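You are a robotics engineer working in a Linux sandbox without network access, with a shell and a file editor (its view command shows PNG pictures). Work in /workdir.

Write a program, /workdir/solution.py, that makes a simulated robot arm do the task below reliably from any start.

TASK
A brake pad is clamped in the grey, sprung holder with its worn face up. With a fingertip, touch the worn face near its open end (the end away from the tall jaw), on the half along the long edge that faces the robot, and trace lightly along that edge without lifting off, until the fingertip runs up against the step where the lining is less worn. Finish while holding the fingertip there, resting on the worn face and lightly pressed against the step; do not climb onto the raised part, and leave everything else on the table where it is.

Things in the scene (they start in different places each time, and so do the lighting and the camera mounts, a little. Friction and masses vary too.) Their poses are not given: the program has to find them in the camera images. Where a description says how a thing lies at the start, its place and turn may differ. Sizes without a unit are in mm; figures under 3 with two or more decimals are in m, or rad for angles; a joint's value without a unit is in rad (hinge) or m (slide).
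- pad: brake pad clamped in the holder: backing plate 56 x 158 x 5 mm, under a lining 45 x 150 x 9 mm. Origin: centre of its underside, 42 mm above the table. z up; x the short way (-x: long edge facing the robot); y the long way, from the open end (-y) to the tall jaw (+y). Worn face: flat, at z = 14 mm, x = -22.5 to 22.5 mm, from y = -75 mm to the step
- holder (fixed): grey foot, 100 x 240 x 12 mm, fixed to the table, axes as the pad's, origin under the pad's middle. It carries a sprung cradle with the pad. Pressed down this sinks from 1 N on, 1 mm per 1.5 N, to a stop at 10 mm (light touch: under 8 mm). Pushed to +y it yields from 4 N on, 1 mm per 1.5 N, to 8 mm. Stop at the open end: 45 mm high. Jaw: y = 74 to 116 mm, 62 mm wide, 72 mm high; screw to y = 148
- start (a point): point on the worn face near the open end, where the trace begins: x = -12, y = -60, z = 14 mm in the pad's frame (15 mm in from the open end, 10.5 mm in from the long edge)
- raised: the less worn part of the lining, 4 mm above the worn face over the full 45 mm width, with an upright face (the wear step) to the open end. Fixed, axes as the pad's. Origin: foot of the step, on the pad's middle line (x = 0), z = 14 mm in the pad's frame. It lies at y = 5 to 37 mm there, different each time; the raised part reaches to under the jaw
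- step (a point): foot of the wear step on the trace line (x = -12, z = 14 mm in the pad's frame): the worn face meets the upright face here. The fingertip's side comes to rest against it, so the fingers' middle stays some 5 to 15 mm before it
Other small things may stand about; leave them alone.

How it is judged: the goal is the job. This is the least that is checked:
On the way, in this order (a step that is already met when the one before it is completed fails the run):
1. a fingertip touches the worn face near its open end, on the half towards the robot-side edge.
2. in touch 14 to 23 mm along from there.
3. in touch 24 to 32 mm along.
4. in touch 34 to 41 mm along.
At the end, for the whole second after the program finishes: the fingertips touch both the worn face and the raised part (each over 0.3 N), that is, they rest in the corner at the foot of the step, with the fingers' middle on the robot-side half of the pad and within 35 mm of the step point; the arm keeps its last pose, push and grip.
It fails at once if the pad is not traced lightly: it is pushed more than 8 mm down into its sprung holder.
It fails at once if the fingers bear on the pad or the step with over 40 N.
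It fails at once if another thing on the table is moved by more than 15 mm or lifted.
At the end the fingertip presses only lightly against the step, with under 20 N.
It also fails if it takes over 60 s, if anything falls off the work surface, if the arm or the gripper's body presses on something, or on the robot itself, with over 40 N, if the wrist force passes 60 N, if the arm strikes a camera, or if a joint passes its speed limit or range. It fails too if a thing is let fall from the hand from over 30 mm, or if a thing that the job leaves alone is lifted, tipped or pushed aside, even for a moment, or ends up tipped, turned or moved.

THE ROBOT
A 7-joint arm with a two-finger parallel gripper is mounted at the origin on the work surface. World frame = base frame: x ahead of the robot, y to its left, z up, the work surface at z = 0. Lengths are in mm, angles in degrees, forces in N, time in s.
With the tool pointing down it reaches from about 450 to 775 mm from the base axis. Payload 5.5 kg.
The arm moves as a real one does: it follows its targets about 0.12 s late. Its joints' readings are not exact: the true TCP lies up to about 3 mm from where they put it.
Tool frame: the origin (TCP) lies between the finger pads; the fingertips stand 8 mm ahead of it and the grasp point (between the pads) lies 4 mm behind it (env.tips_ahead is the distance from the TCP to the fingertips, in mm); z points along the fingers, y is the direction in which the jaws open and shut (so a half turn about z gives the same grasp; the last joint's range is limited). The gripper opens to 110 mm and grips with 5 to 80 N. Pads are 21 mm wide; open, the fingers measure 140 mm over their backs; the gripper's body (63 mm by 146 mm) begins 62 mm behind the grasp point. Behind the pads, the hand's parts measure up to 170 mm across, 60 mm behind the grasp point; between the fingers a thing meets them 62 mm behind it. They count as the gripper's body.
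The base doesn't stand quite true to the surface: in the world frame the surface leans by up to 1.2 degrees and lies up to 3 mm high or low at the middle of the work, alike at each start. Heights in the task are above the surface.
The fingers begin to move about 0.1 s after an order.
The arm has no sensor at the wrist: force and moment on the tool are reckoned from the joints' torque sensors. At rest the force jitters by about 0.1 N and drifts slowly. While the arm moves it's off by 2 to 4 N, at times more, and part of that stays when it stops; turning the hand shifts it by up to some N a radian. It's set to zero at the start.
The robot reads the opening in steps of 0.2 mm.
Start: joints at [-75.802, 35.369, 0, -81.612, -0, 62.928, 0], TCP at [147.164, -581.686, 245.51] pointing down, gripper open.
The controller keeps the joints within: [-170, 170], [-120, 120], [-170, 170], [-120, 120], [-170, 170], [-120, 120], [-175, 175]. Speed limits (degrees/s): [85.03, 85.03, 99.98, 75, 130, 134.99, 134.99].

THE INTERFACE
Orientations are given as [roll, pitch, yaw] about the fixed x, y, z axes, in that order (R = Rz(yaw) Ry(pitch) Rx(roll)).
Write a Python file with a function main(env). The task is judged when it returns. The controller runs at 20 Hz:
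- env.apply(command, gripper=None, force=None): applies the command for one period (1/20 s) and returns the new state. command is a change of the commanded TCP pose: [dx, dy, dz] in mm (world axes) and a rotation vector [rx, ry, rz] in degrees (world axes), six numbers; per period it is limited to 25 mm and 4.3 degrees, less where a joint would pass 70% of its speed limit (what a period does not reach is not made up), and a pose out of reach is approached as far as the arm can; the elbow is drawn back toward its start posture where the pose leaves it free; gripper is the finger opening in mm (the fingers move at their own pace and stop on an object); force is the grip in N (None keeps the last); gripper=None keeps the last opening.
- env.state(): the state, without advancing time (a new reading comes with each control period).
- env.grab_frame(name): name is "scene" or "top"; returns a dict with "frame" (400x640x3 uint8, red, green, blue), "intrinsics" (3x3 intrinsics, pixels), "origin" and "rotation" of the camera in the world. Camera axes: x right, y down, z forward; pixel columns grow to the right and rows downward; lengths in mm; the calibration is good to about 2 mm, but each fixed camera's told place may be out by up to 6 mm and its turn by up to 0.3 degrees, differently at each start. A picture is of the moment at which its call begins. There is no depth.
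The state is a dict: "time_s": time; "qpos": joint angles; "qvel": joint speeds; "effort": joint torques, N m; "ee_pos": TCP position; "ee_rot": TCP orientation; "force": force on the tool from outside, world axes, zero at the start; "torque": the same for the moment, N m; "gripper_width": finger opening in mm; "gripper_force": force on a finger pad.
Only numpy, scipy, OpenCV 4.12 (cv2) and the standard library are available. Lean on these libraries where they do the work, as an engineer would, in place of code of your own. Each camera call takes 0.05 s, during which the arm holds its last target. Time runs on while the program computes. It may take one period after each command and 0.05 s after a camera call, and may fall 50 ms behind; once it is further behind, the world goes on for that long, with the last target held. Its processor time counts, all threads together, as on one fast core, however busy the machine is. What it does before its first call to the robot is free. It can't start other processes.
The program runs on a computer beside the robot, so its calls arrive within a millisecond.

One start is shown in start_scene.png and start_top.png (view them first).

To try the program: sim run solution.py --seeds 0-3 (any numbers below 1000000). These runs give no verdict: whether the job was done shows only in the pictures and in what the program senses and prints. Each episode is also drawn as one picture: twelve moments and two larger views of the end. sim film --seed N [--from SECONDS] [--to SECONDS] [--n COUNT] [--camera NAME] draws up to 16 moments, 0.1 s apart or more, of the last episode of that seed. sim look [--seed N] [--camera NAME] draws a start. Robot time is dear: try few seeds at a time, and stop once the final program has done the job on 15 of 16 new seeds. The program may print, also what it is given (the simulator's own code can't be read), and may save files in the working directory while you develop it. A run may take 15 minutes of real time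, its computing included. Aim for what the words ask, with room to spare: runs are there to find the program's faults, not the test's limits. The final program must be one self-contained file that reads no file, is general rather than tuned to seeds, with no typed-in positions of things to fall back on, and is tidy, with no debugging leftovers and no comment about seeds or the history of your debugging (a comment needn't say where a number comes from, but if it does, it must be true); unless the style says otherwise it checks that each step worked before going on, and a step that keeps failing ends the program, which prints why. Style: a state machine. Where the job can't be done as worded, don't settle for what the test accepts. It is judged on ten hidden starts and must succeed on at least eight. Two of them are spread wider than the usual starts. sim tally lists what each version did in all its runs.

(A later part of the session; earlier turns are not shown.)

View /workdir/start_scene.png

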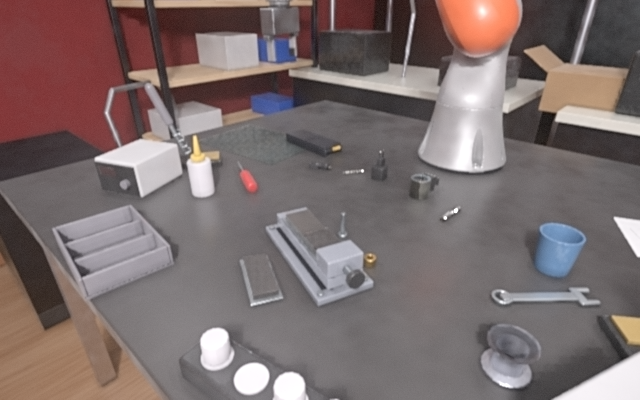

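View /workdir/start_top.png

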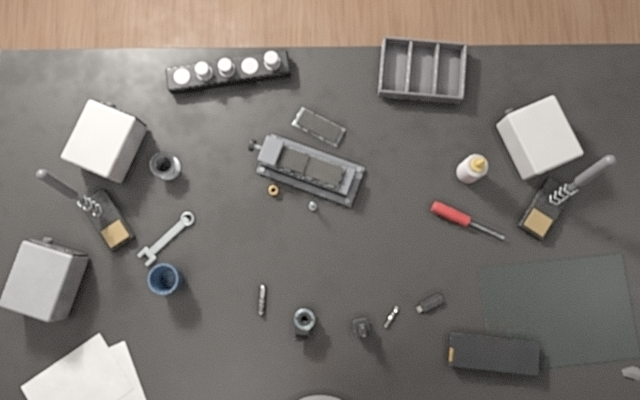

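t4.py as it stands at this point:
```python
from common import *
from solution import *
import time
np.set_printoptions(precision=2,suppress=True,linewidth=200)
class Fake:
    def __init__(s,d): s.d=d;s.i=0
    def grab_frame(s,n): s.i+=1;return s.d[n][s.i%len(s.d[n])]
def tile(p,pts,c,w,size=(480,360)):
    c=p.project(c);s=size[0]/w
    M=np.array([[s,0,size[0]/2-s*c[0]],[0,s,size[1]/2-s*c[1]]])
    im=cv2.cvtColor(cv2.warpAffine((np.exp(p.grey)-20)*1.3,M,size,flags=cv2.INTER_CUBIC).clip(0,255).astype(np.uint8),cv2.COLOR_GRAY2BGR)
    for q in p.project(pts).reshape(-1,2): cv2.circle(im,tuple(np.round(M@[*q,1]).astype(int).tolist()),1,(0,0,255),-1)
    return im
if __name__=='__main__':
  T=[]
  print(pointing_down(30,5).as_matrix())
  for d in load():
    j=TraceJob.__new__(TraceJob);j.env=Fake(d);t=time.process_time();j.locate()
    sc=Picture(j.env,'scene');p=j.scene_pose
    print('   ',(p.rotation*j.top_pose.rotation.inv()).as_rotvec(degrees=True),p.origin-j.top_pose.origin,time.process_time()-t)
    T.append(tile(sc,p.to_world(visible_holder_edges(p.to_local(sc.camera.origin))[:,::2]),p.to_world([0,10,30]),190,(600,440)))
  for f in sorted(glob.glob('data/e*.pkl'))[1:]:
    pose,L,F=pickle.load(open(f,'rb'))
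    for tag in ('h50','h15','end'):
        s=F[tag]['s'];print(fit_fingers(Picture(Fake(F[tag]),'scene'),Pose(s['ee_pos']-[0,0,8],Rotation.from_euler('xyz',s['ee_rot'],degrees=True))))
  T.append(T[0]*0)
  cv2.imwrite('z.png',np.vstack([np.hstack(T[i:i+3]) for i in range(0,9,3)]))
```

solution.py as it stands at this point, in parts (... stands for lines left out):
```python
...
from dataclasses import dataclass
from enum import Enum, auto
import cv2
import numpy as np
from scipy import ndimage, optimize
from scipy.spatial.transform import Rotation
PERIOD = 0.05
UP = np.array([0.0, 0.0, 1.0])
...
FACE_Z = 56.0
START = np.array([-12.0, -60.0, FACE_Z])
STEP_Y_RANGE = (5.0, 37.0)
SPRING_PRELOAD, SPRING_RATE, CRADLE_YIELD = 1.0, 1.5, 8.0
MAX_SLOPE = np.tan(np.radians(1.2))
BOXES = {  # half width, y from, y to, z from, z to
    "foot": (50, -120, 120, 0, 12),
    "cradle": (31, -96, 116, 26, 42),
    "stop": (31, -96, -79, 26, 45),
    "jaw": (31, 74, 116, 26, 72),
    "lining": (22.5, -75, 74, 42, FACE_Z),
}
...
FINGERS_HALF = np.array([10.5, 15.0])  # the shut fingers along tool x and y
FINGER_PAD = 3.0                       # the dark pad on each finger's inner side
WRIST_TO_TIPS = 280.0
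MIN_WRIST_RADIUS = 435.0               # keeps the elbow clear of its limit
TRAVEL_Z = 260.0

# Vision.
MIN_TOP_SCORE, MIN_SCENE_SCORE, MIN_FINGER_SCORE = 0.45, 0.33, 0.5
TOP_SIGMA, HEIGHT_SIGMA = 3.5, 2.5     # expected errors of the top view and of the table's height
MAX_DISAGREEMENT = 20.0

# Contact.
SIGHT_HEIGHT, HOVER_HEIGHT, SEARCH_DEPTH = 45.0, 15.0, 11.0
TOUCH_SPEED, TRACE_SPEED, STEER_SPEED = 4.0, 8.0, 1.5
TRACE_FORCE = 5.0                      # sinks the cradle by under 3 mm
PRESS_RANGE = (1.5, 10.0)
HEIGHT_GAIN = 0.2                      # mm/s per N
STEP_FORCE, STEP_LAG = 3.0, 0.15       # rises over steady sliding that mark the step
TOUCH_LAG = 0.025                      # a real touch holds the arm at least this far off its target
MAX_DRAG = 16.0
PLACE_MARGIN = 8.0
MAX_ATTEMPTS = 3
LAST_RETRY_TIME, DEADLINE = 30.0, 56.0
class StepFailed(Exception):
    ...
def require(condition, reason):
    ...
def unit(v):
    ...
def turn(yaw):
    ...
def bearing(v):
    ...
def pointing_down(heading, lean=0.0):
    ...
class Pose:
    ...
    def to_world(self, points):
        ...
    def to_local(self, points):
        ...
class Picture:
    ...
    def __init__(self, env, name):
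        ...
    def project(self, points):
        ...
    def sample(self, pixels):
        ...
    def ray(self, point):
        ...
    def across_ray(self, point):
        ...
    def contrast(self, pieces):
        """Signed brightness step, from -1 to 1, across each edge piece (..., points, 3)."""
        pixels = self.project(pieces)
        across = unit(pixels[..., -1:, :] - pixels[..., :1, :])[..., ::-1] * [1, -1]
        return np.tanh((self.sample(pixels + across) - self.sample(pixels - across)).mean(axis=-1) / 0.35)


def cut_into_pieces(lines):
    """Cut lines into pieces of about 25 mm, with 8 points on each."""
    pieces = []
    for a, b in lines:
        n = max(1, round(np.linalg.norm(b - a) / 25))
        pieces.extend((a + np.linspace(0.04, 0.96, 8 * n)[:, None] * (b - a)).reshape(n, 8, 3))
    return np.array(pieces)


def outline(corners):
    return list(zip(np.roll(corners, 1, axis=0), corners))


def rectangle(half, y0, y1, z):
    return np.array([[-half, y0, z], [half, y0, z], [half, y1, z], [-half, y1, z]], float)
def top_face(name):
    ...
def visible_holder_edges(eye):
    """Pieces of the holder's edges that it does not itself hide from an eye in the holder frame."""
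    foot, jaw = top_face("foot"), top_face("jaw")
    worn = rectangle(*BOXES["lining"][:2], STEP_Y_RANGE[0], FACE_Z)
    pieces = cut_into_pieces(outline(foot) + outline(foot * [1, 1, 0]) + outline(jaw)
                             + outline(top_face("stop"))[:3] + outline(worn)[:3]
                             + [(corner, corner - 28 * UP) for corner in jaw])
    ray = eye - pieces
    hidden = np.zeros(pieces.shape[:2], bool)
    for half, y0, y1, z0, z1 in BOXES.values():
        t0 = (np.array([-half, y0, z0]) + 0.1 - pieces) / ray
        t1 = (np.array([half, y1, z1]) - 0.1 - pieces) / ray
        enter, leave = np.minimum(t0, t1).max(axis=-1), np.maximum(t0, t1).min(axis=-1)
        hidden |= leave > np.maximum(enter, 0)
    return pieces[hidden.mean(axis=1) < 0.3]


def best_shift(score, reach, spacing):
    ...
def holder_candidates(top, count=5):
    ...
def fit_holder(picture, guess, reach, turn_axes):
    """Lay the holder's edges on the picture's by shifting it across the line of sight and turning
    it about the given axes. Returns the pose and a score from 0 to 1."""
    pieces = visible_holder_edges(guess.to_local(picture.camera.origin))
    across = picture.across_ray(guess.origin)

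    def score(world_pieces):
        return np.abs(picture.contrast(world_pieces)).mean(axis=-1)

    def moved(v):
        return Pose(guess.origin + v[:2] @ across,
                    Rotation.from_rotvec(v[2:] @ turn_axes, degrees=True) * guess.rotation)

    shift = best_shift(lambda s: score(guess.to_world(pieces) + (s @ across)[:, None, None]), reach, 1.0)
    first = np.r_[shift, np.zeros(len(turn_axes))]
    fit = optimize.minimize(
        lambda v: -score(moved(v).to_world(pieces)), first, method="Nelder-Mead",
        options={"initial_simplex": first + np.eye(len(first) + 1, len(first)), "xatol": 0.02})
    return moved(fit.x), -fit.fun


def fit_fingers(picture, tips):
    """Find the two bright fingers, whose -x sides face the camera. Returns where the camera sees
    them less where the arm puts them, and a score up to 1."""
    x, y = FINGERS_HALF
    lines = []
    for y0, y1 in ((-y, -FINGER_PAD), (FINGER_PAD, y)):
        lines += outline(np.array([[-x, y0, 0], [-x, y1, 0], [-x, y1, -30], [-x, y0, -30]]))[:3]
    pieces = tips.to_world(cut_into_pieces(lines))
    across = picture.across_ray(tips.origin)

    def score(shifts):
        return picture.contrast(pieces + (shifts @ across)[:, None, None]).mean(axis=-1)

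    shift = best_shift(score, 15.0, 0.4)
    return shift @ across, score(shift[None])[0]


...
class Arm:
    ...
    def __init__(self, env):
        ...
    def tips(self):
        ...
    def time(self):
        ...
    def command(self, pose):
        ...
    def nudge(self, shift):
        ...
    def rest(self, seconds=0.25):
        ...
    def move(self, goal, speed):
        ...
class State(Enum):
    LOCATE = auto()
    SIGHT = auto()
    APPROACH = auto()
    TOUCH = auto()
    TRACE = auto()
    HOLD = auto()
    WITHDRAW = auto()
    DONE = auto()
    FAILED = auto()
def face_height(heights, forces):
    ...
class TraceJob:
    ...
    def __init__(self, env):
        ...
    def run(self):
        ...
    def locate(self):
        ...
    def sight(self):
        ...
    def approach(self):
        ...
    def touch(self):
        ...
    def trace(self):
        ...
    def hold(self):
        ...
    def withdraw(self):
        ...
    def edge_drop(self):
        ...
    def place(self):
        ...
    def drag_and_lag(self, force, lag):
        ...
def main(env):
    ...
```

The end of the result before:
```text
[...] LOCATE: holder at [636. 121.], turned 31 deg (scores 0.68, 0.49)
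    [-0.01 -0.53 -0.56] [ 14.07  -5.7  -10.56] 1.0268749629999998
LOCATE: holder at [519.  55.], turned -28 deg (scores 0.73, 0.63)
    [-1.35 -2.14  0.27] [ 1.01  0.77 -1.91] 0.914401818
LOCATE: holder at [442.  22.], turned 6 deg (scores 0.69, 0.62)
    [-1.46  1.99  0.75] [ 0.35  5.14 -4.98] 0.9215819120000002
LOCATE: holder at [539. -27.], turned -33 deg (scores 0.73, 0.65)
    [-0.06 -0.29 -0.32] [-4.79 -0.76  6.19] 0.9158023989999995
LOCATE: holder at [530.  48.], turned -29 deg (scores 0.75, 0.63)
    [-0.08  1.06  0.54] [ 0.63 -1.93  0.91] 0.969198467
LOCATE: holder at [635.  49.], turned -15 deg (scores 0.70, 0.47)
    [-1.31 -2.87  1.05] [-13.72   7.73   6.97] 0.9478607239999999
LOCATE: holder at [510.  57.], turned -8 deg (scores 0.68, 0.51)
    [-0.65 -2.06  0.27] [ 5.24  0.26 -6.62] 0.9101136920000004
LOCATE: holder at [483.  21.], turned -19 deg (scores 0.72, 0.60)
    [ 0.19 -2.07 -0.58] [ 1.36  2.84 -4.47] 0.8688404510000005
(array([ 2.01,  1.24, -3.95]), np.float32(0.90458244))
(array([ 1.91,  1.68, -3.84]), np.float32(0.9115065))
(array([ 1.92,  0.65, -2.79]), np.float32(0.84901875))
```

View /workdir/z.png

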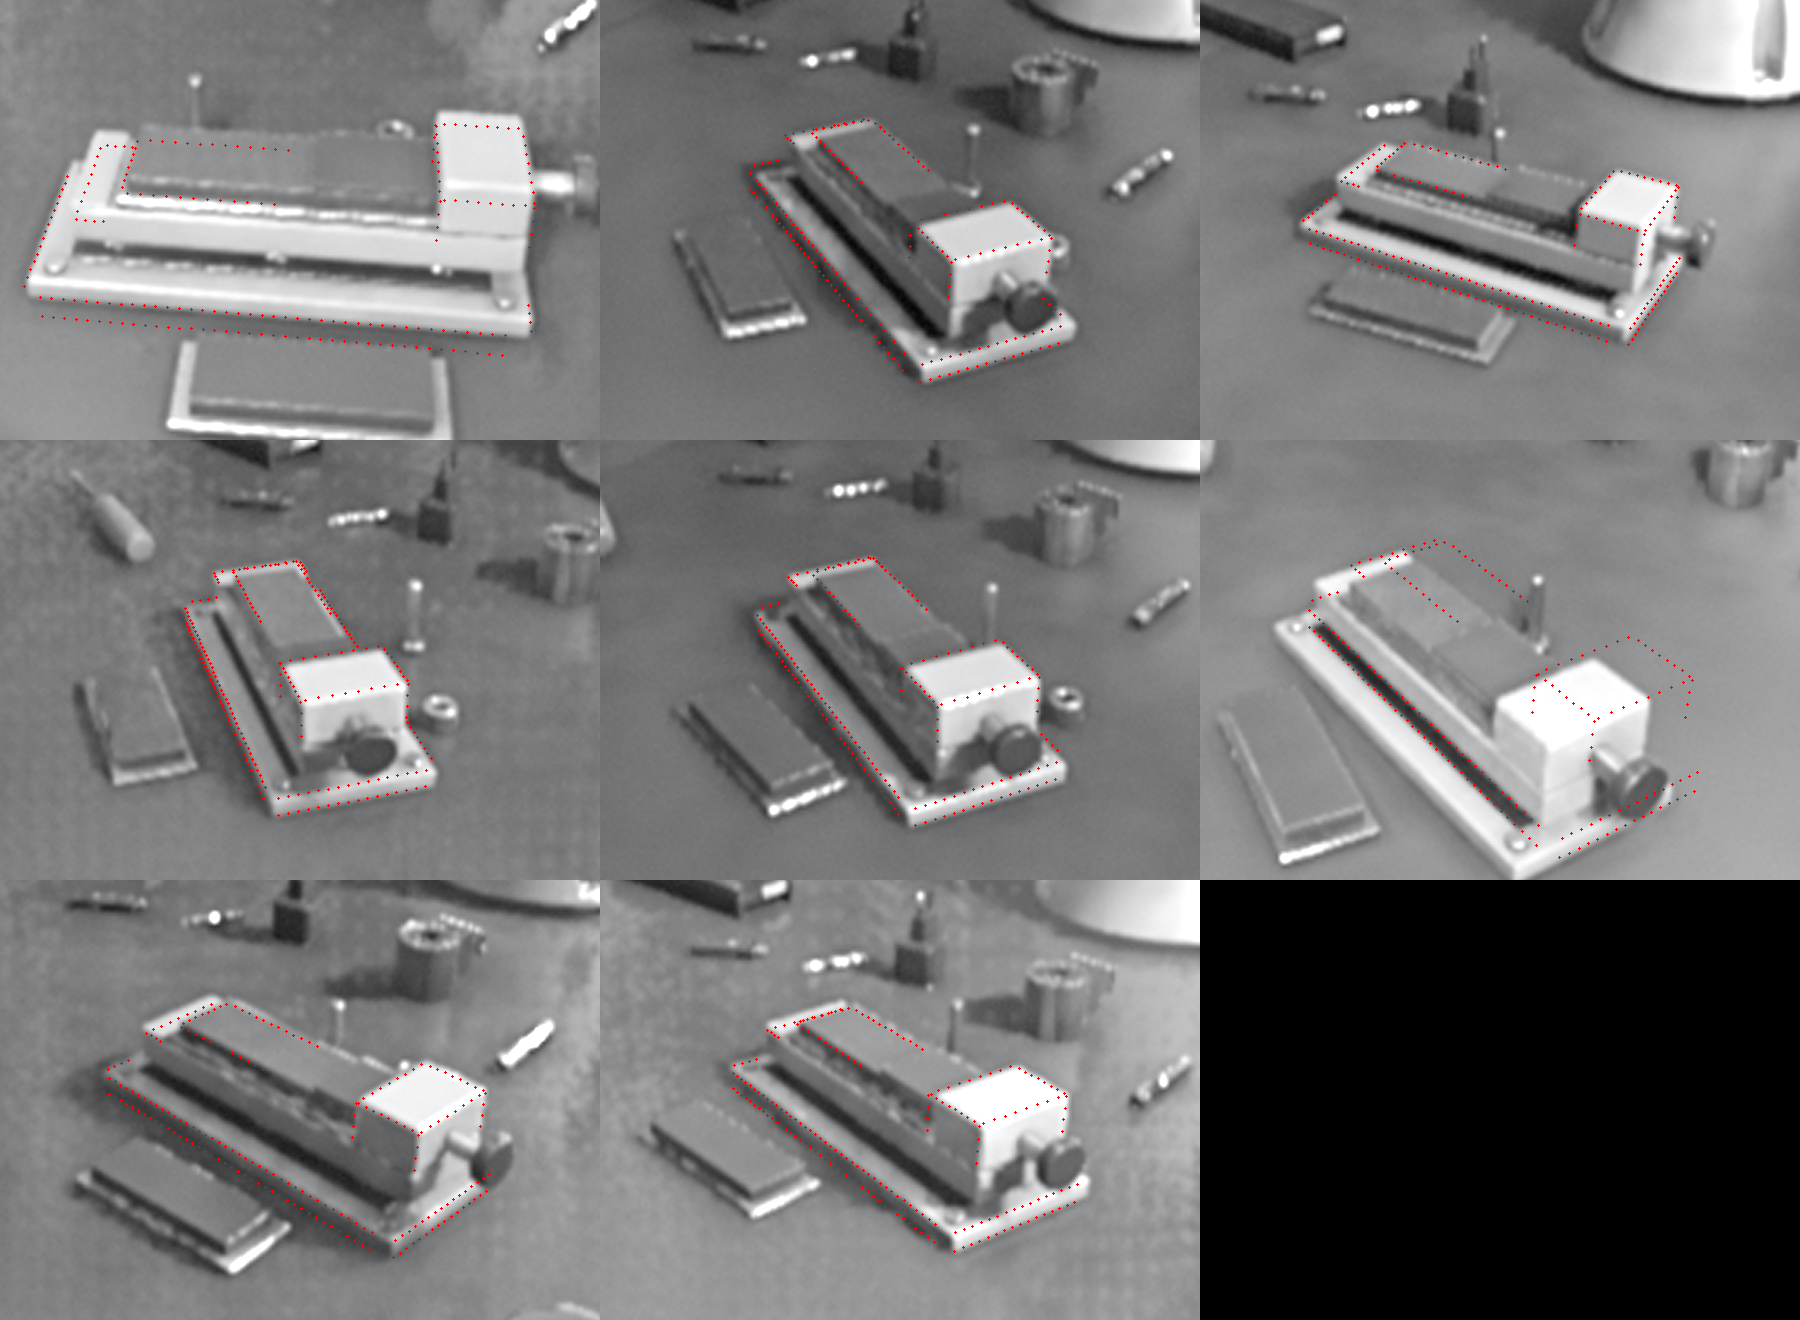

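```bash
cd /workdir; python3 - <<'E'
s=open('solution.py').read()
a=s.index('def cut_into_pieces');b=s.index('def outline')
s=s[:a]+'''def cut_into_pieces(lines, length):
    """Cut lines into pieces of about the given length, with 8 points on each."""
    pieces = []
    for a, b in lines:
        n = max(1, round(np.linalg.norm(b - a) / length))
        pieces.extend((a + np.linspace(0.04, 0.96, 8 * n)[:, None] * (b - a)).reshape(n, 8, 3))
    return pieces


'''+s[b:]
a=s.index('    """Pieces of the holder');b=s.index('    ray = eye - pieces')
s=s[:a]+'''    """Pieces of the holder's edges as seen by an eye in the holder frame, each with its lighter side
    on the left. The foot is often in shadow, so it gets fewer pieces and counts for less."""
    foot, jaw, lining = top_face("foot"), top_face("jaw"), top_face("lining")
    right, _, _, left = sorted(jaw, key=lambda corner: np.cross(-eye, unit(corner - eye))[2])
    upper = (outline(jaw) + outline(top_face("stop"))[:3]
             + [(lining[1], lining[0]), (left, left - 24 * UP), (right - 24 * UP, right)])
    pieces = np.array(cut_into_pieces(upper, 14) + cut_into_pieces(outline(foot) + outline(foot * [1, 1, 0]), 30))
'''+s[b:]
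s=s.replace("cut_into_pieces(lines))","cut_into_pieces(lines, 30))")
s=s.replace("np.abs(picture.contrast(world_pieces))","picture.contrast(world_pieces)")
s=s.replace('"""Signed brightness step, from -1 to 1, across each edge piece (..., points, 3)."""','"""From -1 to 1: how much lighter it is to the left of each edge piece (..., points, 3)."""')
s=s.replace('''lambda v: -score(moved(v).to_world(pieces)), first, method''','''lambda v: TURN_COST * v[2:] @ v[2:] - score(moved(v).to_world(pieces)), first, method''')
s=s.replace("a score from 0 to 1","a score up to 1")
s=s.replace("MAX_DISAGREEMENT = 20.0\n","TURN_COST = 0.004                      # score per square degree that a fit turns from its guess\nMAX_DISAGREEMENT = 20.0\n")
open('solution.py','w').write(s)
E
python3 t4.py
```

View /workdir/z.png

```text
[[-0.86 -0.5  -0.08]
 [-0.5   0.87 -0.04]
 [ 0.09  0.   -1.  ]]
LOCATE: holder at [636. 121.], turned 31 deg (scores 0.66, 0.49)
    [-0.14  0.41 -0.84] [ 9.56 -7.92 -4.51] 0.9782051350000001
LOCATE: holder at [519.  55.], turned -28 deg (scores 0.69, 0.49)
    [ 0.19  0.34 -0.81] [-2.25  6.83 -2.86] 0.86162896
LOCATE: holder at [442.  24.], turned 6 deg (scores 0.62, 0.46)
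    [-1.42  0.44  0.21] [ 0.53  4.12 -4.35] 0.8346555970000002
LOCATE: holder at [539. -27.], turned -33 deg (scores 0.69, 0.57)
    [-0.31  0.33  0.13] [-4.39  0.26  4.74] 0.884419007
LOCATE: holder at [530.  48.], turned -29 deg (scores 0.72, 0.56)
    [-0.62  0.68  0.53] [ 0.98 -0.24 -1.  ] 0.7795140630000006
LOCATE: holder at [635.  48.], turned -15 deg (scores 0.63, 0.49)
    [-0.93  0.51  1.01] [ 1.89 -1.31 -0.76] 0.7503793569999999
LOCATE: holder at [511.  58.], turned -8 deg (scores 0.66, 0.49)
    [-1.21  0.37  0.41] [ 3.19 -0.36 -3.61] 0.8531584219999999
LOCATE: holder at [483.  21.], turned -18 deg (scores 0.67, 0.44)
    [-0.65  0.59 -0.32] [-1.03  4.07 -2.31] 1.008811464999999
(array([ 2.01,  1.24, -3.95]), np.float32(0.90458244))
(array([ 1.91,  1.68, -3.84]), np.float32(0.9115065))
(array([ 1.92,  0.65, -2.79]), np.float32(0.84901875))
```

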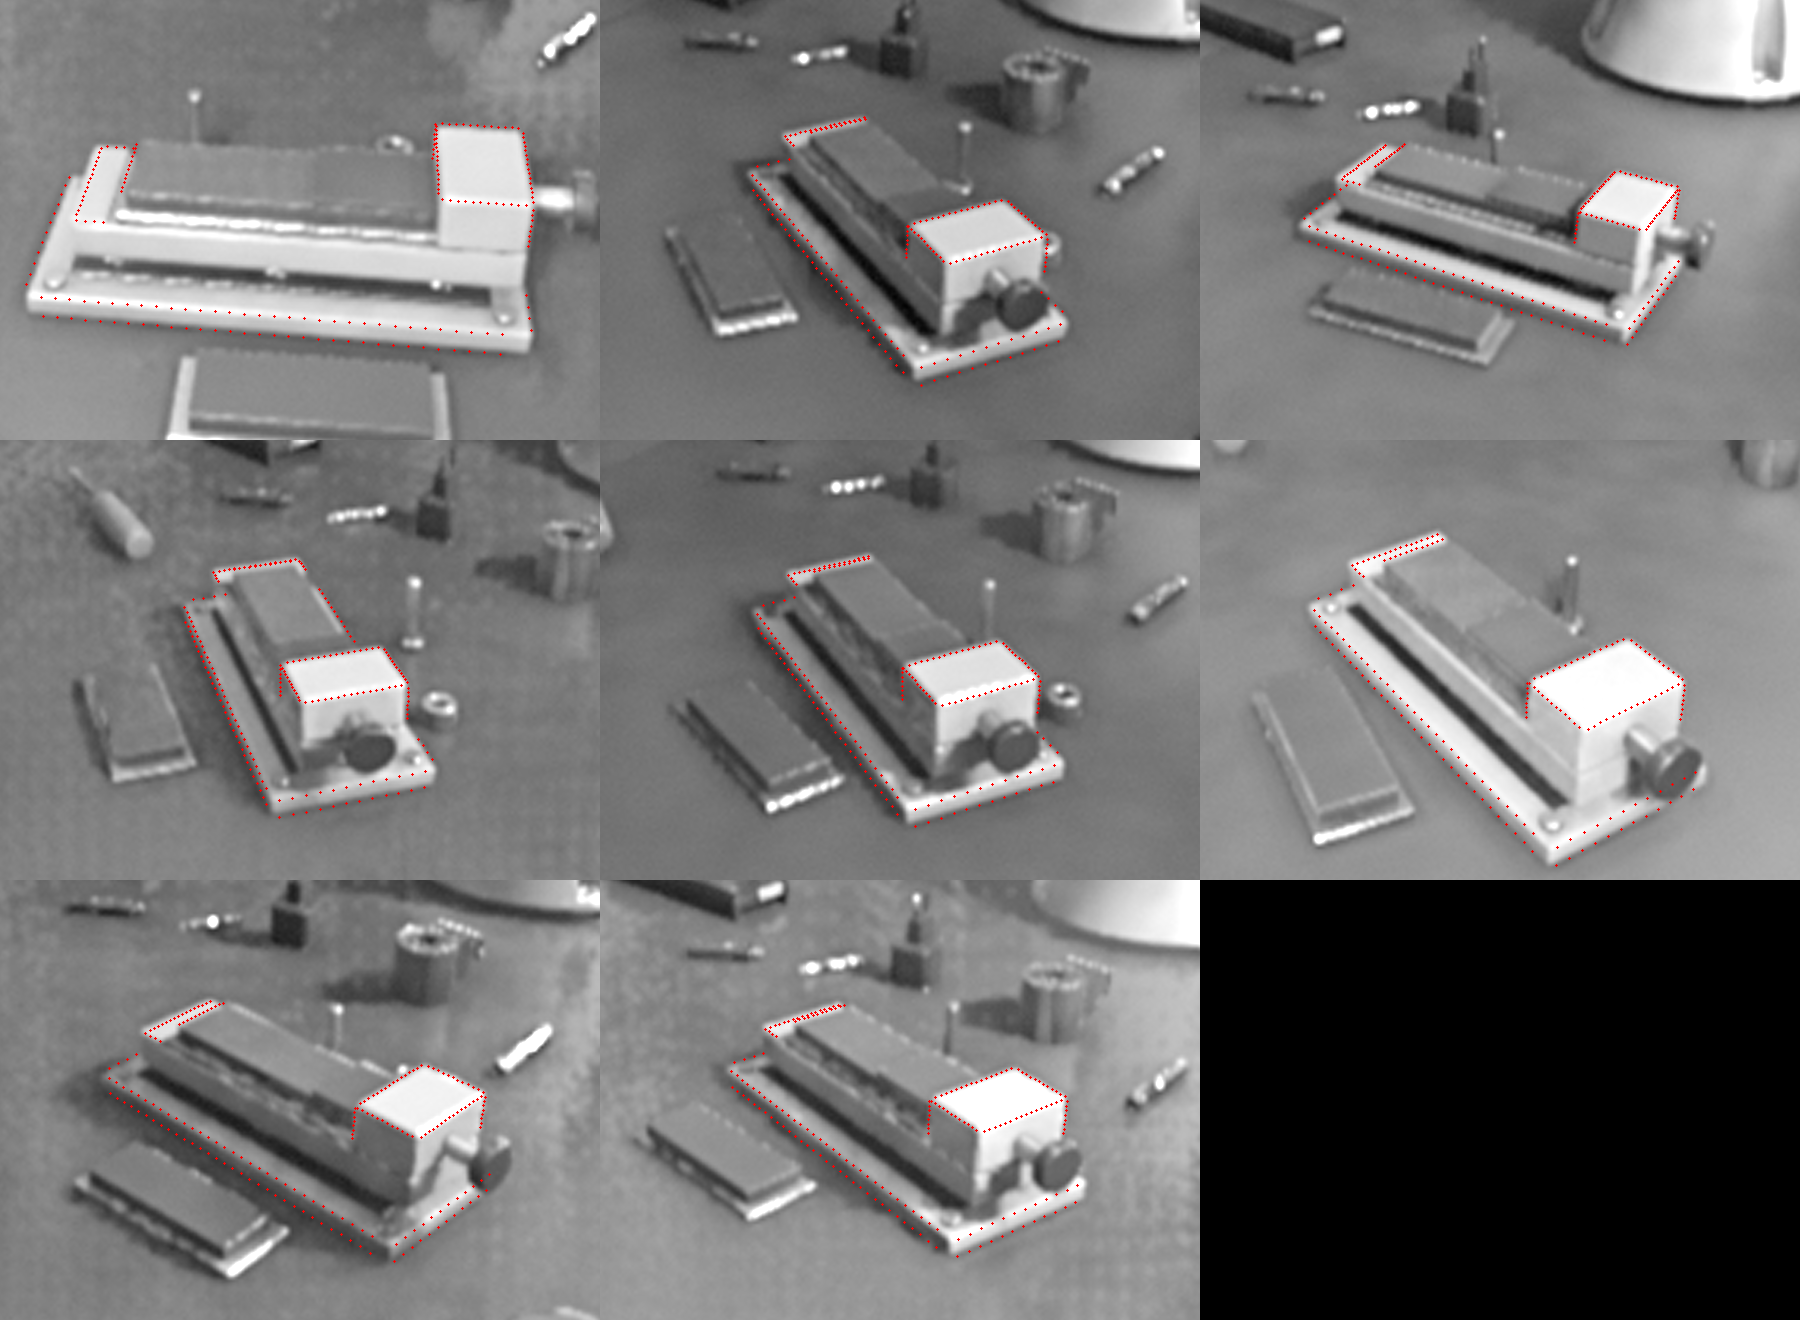

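```bash
cd /workdir; sed -i 's/= 0.45, 0.33, 0.5/= 0.42, 0.3, 0.45/; s/MAX_DISAGREEMENT = 20.0/MAX_DISAGREEMENT = 24.0/' solution.py
for i in $(seq 100 147); do sim look --seed $i --camera top >/dev/null; done
cat > t5.py <<'E'
from t4 import *
f0=load()[0]['top'][0];T=[]
for i in range(100,148):
    f=dict(f0,frame=cv2.imread(f'pics/look_{i}.png')[...,::-1],origin=np.array([361,-10,1205.]),rotation=np.array([-171,0,-90.]))
    top=Picture(Fake({'top':[f]}),'top')
    fits=[fit_holder(top,g,12.,UP[None]) for g in holder_candidates(top)]
    k=np.argmax([x[1] for x in fits]);p,s=fits[k]
    o=max(x[1] for x in fits if np.linalg.norm(x[0].origin-p.origin)>5)
    print(i,k,p.origin[:2].round(),round(bearing(p.rotation.apply([1,0,0]))),'%.2f %.2f'%(s,o))
    T.append(tile(top,p.to_world(visible_holder_edges(p.to_local(top.camera.origin))[:,3]),p.to_world([0,10,30]),150,(240,200)))
cv2.imwrite('z.png',np.vstack([np.hstack(T[i:i+8]) for i in range(0,48,8)]))
E
python3 t5.py
cat > wrap.py <<'E'

import pickle
def main(env):
    job=TraceJob(env);L=[];F={}
    cmd=job.arm.command;tag=['']
    def command(p):
        r=cmd(p)
        if tag[0] in('touch','trace','hold'):L.append((tag[0],job.arm.state['time_s'],job.place(),r[0],r[1],job.arm.state['qpos']))
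        return r
    job.arm.command=command
    def hook(n):
        f=getattr(job,n)
        def g():
            tag[0]=n;r=f()
            if n!='trace':F[n]={'scene':[env.grab_frame('scene') for _ in range(2)],'top':[env.grab_frame('top') for _ in range(2)],'s':env.state()}
            return r
        setattr(job,n,g)
    for n in('locate','sight','touch','trace','hold'):hook(n)
    job.run()
    f,l=job.arm.rest(1);print('1 s later',job.drag_and_lag(f,l),(f-job.free_force)[2],'sliding',job.sliding,job.arm.state['qpos'].round())
    pickle.dump((L,F,job.along,job.free_force,job.start),open('data/r%d.pkl'%job.top_pose.origin[0],'wb'))
E
cat solution.py wrap.py > dev.py; sim run dev.py --seeds 1-3
```

View /workdir/z.png

```text
seed 1: ran (60.63 s, 0.97 s of it while the program computed)
  peaks (forces smoothed over 0.04 s; joint_speed as a share of its limit): {'wrist_N': 20.28, 'joint_speed': 0.38}
  printed:
    LOCATE: holder at [636. 121.], turned 31 deg (scores 0.66, 0.49)
    SIGHT: start point corrected by 12.3 mm (score 0.88)
    TOUCH: at x = -13.2, y = -60.2 mm, 2.7 mm down with 4.3 N
    HOLD failed: the fingertips do not rest in the corner of the step
    LOCATE: holder at [636. 121.], turned 31 deg (scores 0.66, 0.49)
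    SIGHT: start point corrected by 12.2 mm (score 0.88)
    TOUCH: at x = -13.2, y = -60.2 mm, 2.6 mm down with 4.4 N
    TRACE failed: out of time
    WITHDRAW failed: no time for another attempt
    FAILED at 58.0 s
    1 s later [-0.92670961 -0.00531687] 0.3387802588025114 sliding [2.88148343 1.24211773] [ 10.  39.  -0. -71.   0.  69. -21.]
seed 2: ran (34.51 s, 0.46 s of it while the program computed)
  peaks (forces smoothed over 0.04 s; joint_speed as a share of its limit): {'wrist_N': 15.91, 'joint_speed': 0.39}
  printed:
    LOCATE: holder at [519.  55.], turned -28 deg (scores 0.69, 0.49)
    SIGHT: start point corrected by 3.8 mm (score 0.87)
    TOUCH: at x = -8.5, y = -53.5 mm, 3.1 mm down with 5.2 N
    HOLD failed: the fingertips do not rest in the corner of the step
    WITHDRAW failed: no time for another attempt
    FAILED at 31.9 s
    1 s later [-1.41658558  0.00841621] -1.680823224677614 sliding [6.36595462 1.22968932] [  9.  24.  -0. -96.   0.  60.  36.]
seed 3: stopped at 60.00 s: out of time (60.0 s, 0.94 s of it while the program computed)
  peaks (forces smoothed over 0.04 s; joint_speed as a share of its limit): {'wrist_N': 19.85, 'joint_speed': 0.45}
  printed:
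    LOCATE: holder at [442.  24.], turned 6 deg (scores 0.62, 0.46)
    SIGHT: start point corrected by 3.4 mm (score 0.89)
    TOUCH: at x = -10.3, y = -59.1 mm, 2.6 mm down with 4.6 N
    HOLD failed: the fingertips do not rest in the corner of the step
    LOCATE: holder at [442.  24.], turned 6 deg (scores 0.62, 0.46)
    SIGHT: start point corrected by 3.5 mm (score 0.89)
    TOUCH: at x = -11.3, y = -59.6 mm, 2.6 mm down with 4.5 N
    HOLD failed: out of time
    WITHDRAW failed: no time for another attempt
    FAILED at 58.8 s
seed 1 drawn, picture: /workdir/pics/film_13_1.png
seed 2 drawn, picture: /workdir/pics/film_13_2.png
seed 3 drawn, picture: /workdir/pics/film_13_3.png
3 run
[ WARN:0@0.649] global loadsave.cpp:275 findDecoder imread_('pics/look_100.png'): can't open/read file: check file path/integrity
Traceback (most recent call last):
  File "/workdir/t5.py", line 4, in <module>
    f=dict(f0,frame=cv2.imread(f'pics/look_{i}.png')[...,::-1],origin=np.array([361,-10,1205.]),rotation=np.array([-171,0,-90.]))
                    ~~~~~~~~~~~~~~~~~~~~~~~~~~~~~~~~^^^^^^^^^^
TypeError: 'NoneType' object is not subscriptable
```

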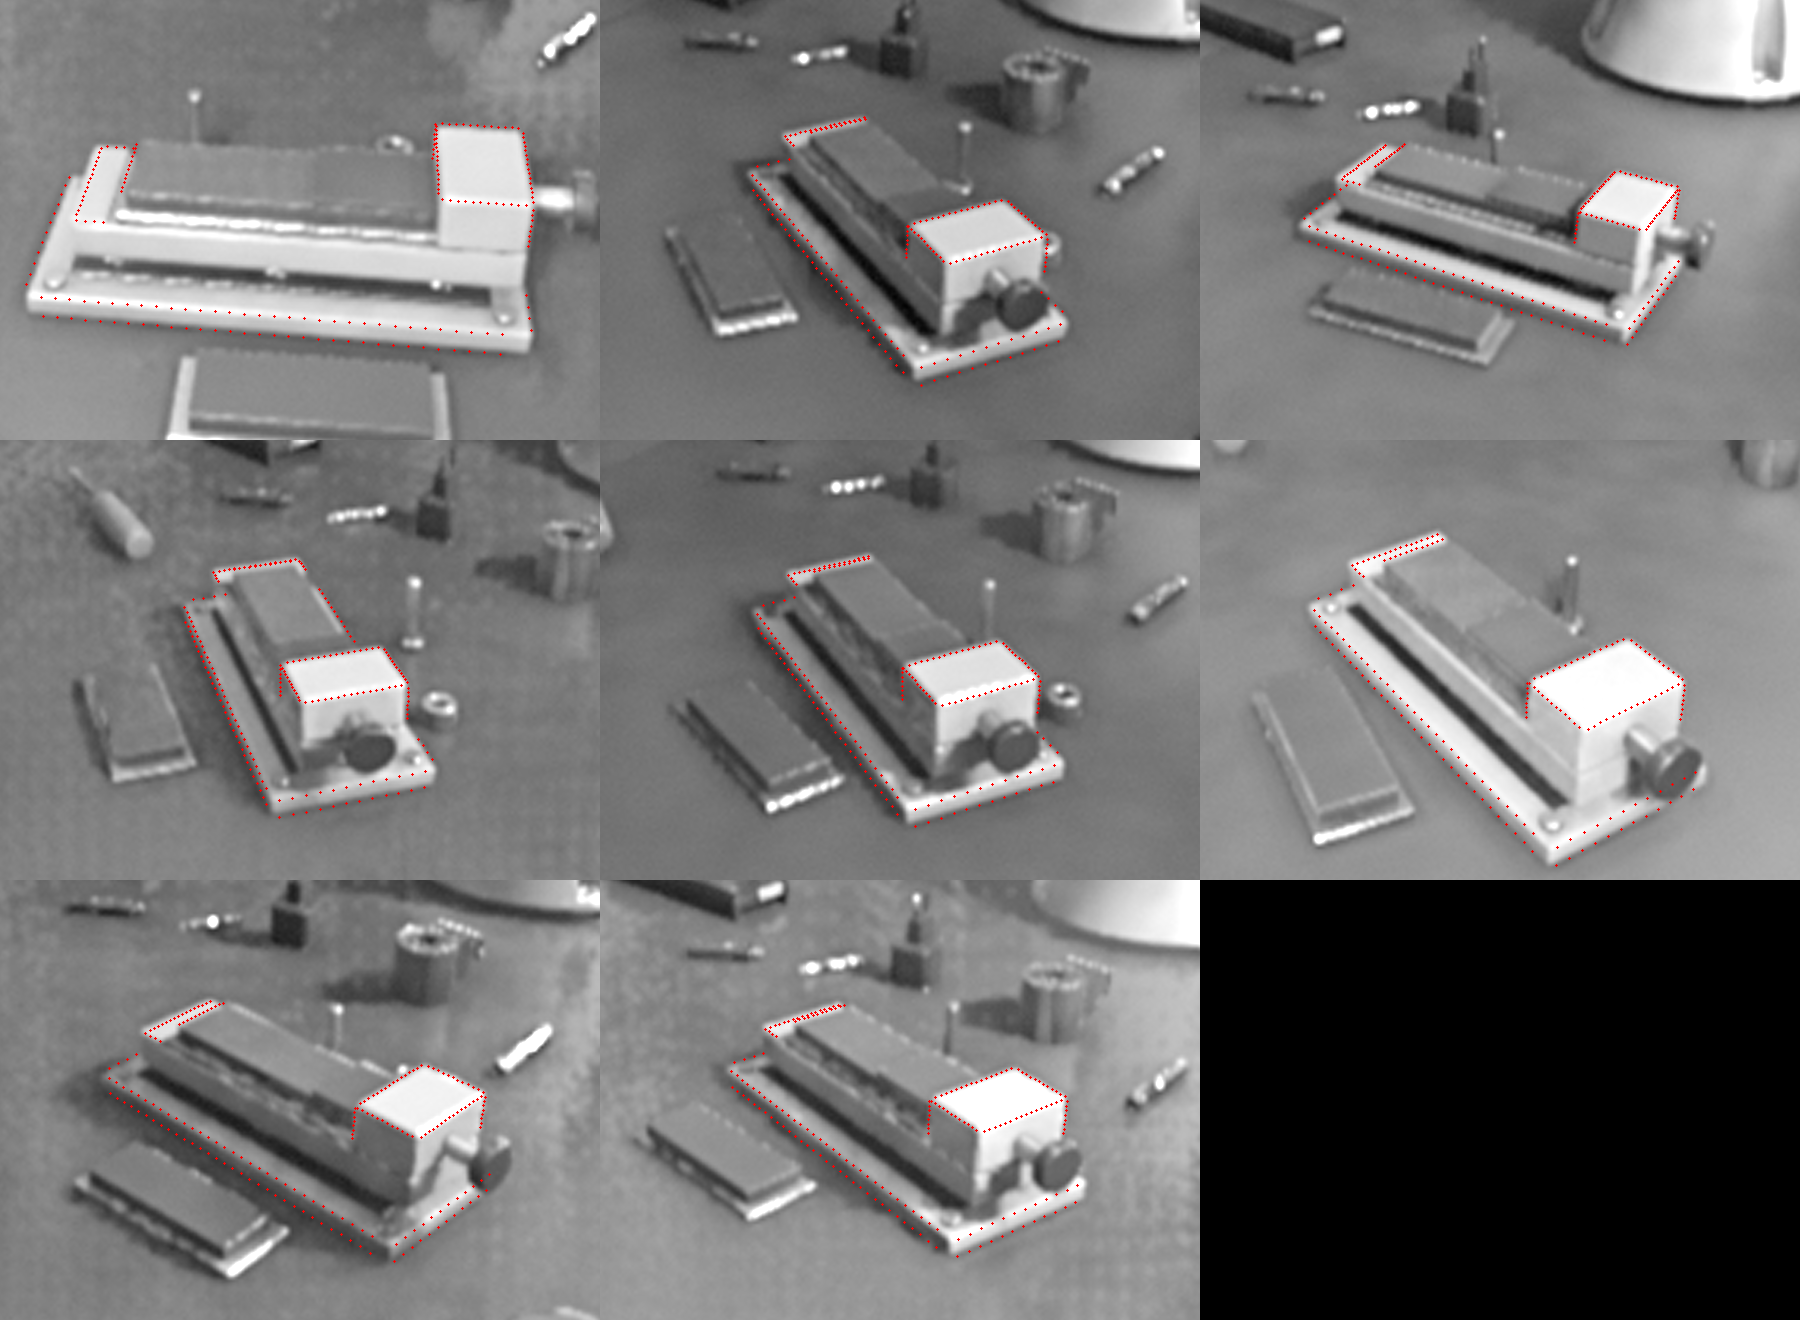

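```bash
cd /workdir; ls -tr pics | tr '\n' ' '; ls data
sed -i "s/^for i in range(100,148):/for i,fn in enumerate(sorted(glob.glob('pics\/look_*'),key=os.path.getmtime)[-48:],100):/; s/cv2.imread(f'pics\/look_{i}.png')/cv2.imread(fn)/" t5.py; python3 t5.py
cat > t6.py <<'E'
from t4 import *
import solution as S
D=load();P=[(Picture(Fake(d),'top'),Picture(Fake(d),'scene')) for d in D]
G=[fit_holder(t,next(holder_candidates(t)),12.,UP[None])[0] for t,_ in P]
for y in (-94,-96,-98,-100):
    S.BOXES['stop']=(31,y,-79,26,45);S.BOXES['cradle']=(31,y,116,26,42)
    a=[fit_holder(t,g,2.,UP[None]) for (t,s),g in zip(P,G)];b=[fit_holder(s,g,15.,np.eye(3)) for (t,s),g in zip(P,G)]
    print(y,np.mean([x[1] for x in a]),np.array([x[1] for x in b]))
    print(np.array([np.r_[(p.rotation*g.rotation.inv()).as_rotvec(degrees=True),s.across_ray(g.origin)@(p.to_world(START)-g.to_world(START))] for (p,_),g,(t,s) in zip(b,G,P)]).T)
E
python3 t6.py
```

View /workdir/z.png

```text
look_1.png look_2.png film_10_0.png film_10_1.png look_3.png look_4.png look_5.png look_6.png look_7.png look_8.png look_9.png look_10.png look_11.png look_12.png look_13.png look_14.png look_15.png look_16.png look_17.png look_18.png look_19.png look_20.png look_21.png look_22.png look_23.png look_24.png look_25.png look_26.png look_27.png look_28.png look_29.png look_30.png look_31.png look_32.png look_33.png look_34.png look_35.png look_36.png look_37.png look_38.png look_39.png look_40.png look_41.png look_42.png look_43.png look_44.png look_45.png look_46.png look_47.png look_48.png look_49.png look_50.png film_13_1.png film_13_2.png film_13_3.png c3e03ddc4.pkl
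c742e42b3.pkl
c8f617344.pkl
cbc228e85.pkl
ce2ec1f69.pkl
ce37744ae.pkl
ce7ad7f5a.pkl
cf8a6097a.pkl
e538.pkl
e636.pkl
r519.pkl
r635.pkl
100 0 [521. 151.] -30 0.67 0.20
101 0 [599. -43.] 6 0.58 0.29
102 0 [536.  85.] -12 0.65 0.21
103 0 [558.  81.] 26 0.58 0.19
104 0 [487.  -0.] -26 0.67 0.18
105 0 [588.  16.] 0 0.61 0.34
106 0 [618. -45.] -1 0.72 0.21
107 0 [497.  55.] 17 0.66 0.22
108 0 [481. -31.] -12 0.60 0.33
109 0 [456. 167.] -12 0.62 0.36
110 0 [541.  46.] 1 0.62 0.31
111 0 [ 579. -124.] 12 0.64 0.24
112 0 [483. 150.] 25 0.63 0.25
113 0 [ 463. -167.] 7 0.67 0.23
114 0 [ 475. -188.] 13 0.56 0.32
115 0 [571.  77.] 23 0.57 0.15
116 0 [465. 126.] 33 0.53 0.15
117 0 [ 640. -171.] -10 0.63 0.22
118 0 [641.  70.] -18 0.63 0.22
119 0 [571.  61.] -24 0.59 0.24
120 0 [ 519. -150.] 12 0.65 0.24
121 0 [558.  51.] 6 0.56 0.21
122 0 [667.  53.] -19 0.63 0.24
123 0 [ 584. -176.] -22 0.72 0.27
124 0 [666.  85.] 18 0.62 0.16
125 0 [563. 103.] -21 0.58 0.31
126 0 [444. 163.] 34 0.65 0.24
127 0 [585. -29.] 28 0.63 0.24
128 0 [502. 118.] -6 0.67 0.20
129 0 [442.  29.] 28 0.68 0.27
130 0 [446.  38.] -7 0.65 0.29
131 0 [529.  68.] -24 0.67 0.27
132 0 [495.  59.] 28 0.65 0.20
133 0 [525. -62.] 6 0.67 0.29
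134 0 [508.  53.] 20 0.61 0.24
135 0 [576.   8.] 34 0.60 0.25
136 0 [475.  31.] -8 0.59 0.23
137 0 [549. -42.] 10 0.65 0.28
138 0 [534. 149.] 31 0.63 0.21
139 0 [618. -45.] -31 0.66 0.27
140 0 [555. 155.] -19 0.56 0.28
141 0 [588. 204.] -21 0.64 0.24
142 0 [ 548. -142.] 33 0.55 0.17
143 0 [632.  71.] 12 0.54 0.21
144 0 [ 502. -117.] -27 0.59 0.22
145 0 [ 535. -132.] -20 0.64 0.27
146 0 [691.  96.] -12 0.63 0.22
147 0 [652.  -9.] 4 0.71 0.21
-94 0.6573482224415047 [0.48 0.47 0.44 0.59 0.58 0.47 0.47 0.41]
[[ -0.     0.01  -1.25   0.3   -0.17  -1.05  -1.29  -0.73]
 [  0.3    0.63   0.42  -0.12   0.29   0.66   0.55   0.9 ]
 [ -0.93  -0.62   0.11  -0.12   0.25   1.14   0.47  -0.16]
 [-11.68   6.79   4.02   3.62  -0.45  -3.13  -1.84   4.12]
 [  5.24   2.78   4.85  -4.15   2.15   0.72   3.67   1.97]]
-96 0.6727920295599561 [0.49 0.49 0.46 0.57 0.56 0.49 0.49 0.44]
[[ -0.14   0.19  -1.42  -0.31  -0.62  -0.93  -1.21  -0.65]
 [  0.41   0.34   0.44   0.33   0.68   0.51   0.37   0.59]
 [ -0.84  -0.81   0.21   0.13   0.53   1.01   0.41  -0.32]
 [-11.89   7.36   3.88   2.84  -1.2   -2.83  -1.71   4.44]
 [  5.19   3.47   4.58  -5.89   0.98   0.94   3.91   2.34]]
-98 0.7024021741894204 [0.52 0.51 0.48 0.59 0.59 0.51 0.51 0.46]
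[[ -0.19   0.3   -1.32  -0.05  -0.45  -0.71  -1.06  -0.46]
 [  0.44   0.1    0.35   0.21   0.59   0.51   0.24   0.52]
 [ -0.83  -0.93   0.21   0.04   0.42   0.9    0.29  -0.43]
 [-11.94   7.65   3.9    3.14  -0.91  -2.55  -1.49   4.74]
 [  5.14   3.9    4.87  -5.15   1.35   1.26   4.18   2.69]]
-100 0.7180289761854703 [0.52 0.53 0.5  0.62 0.61 0.53 0.53 0.48]
[[ -0.01   0.49  -1.01   0.1   -0.29  -0.51  -0.87  -0.32]
 [  0.3    0.14   0.24   0.11   0.52   0.5    0.11   0.41]
 [ -0.92  -0.95   0.18  -0.01   0.38   0.82   0.16  -0.47]
 [-11.65   7.86   3.76   3.28  -0.81  -2.38  -1.18   4.84]
 [  5.24   4.3    5.6   -4.77   1.71   1.57   4.54   3.05]]
```

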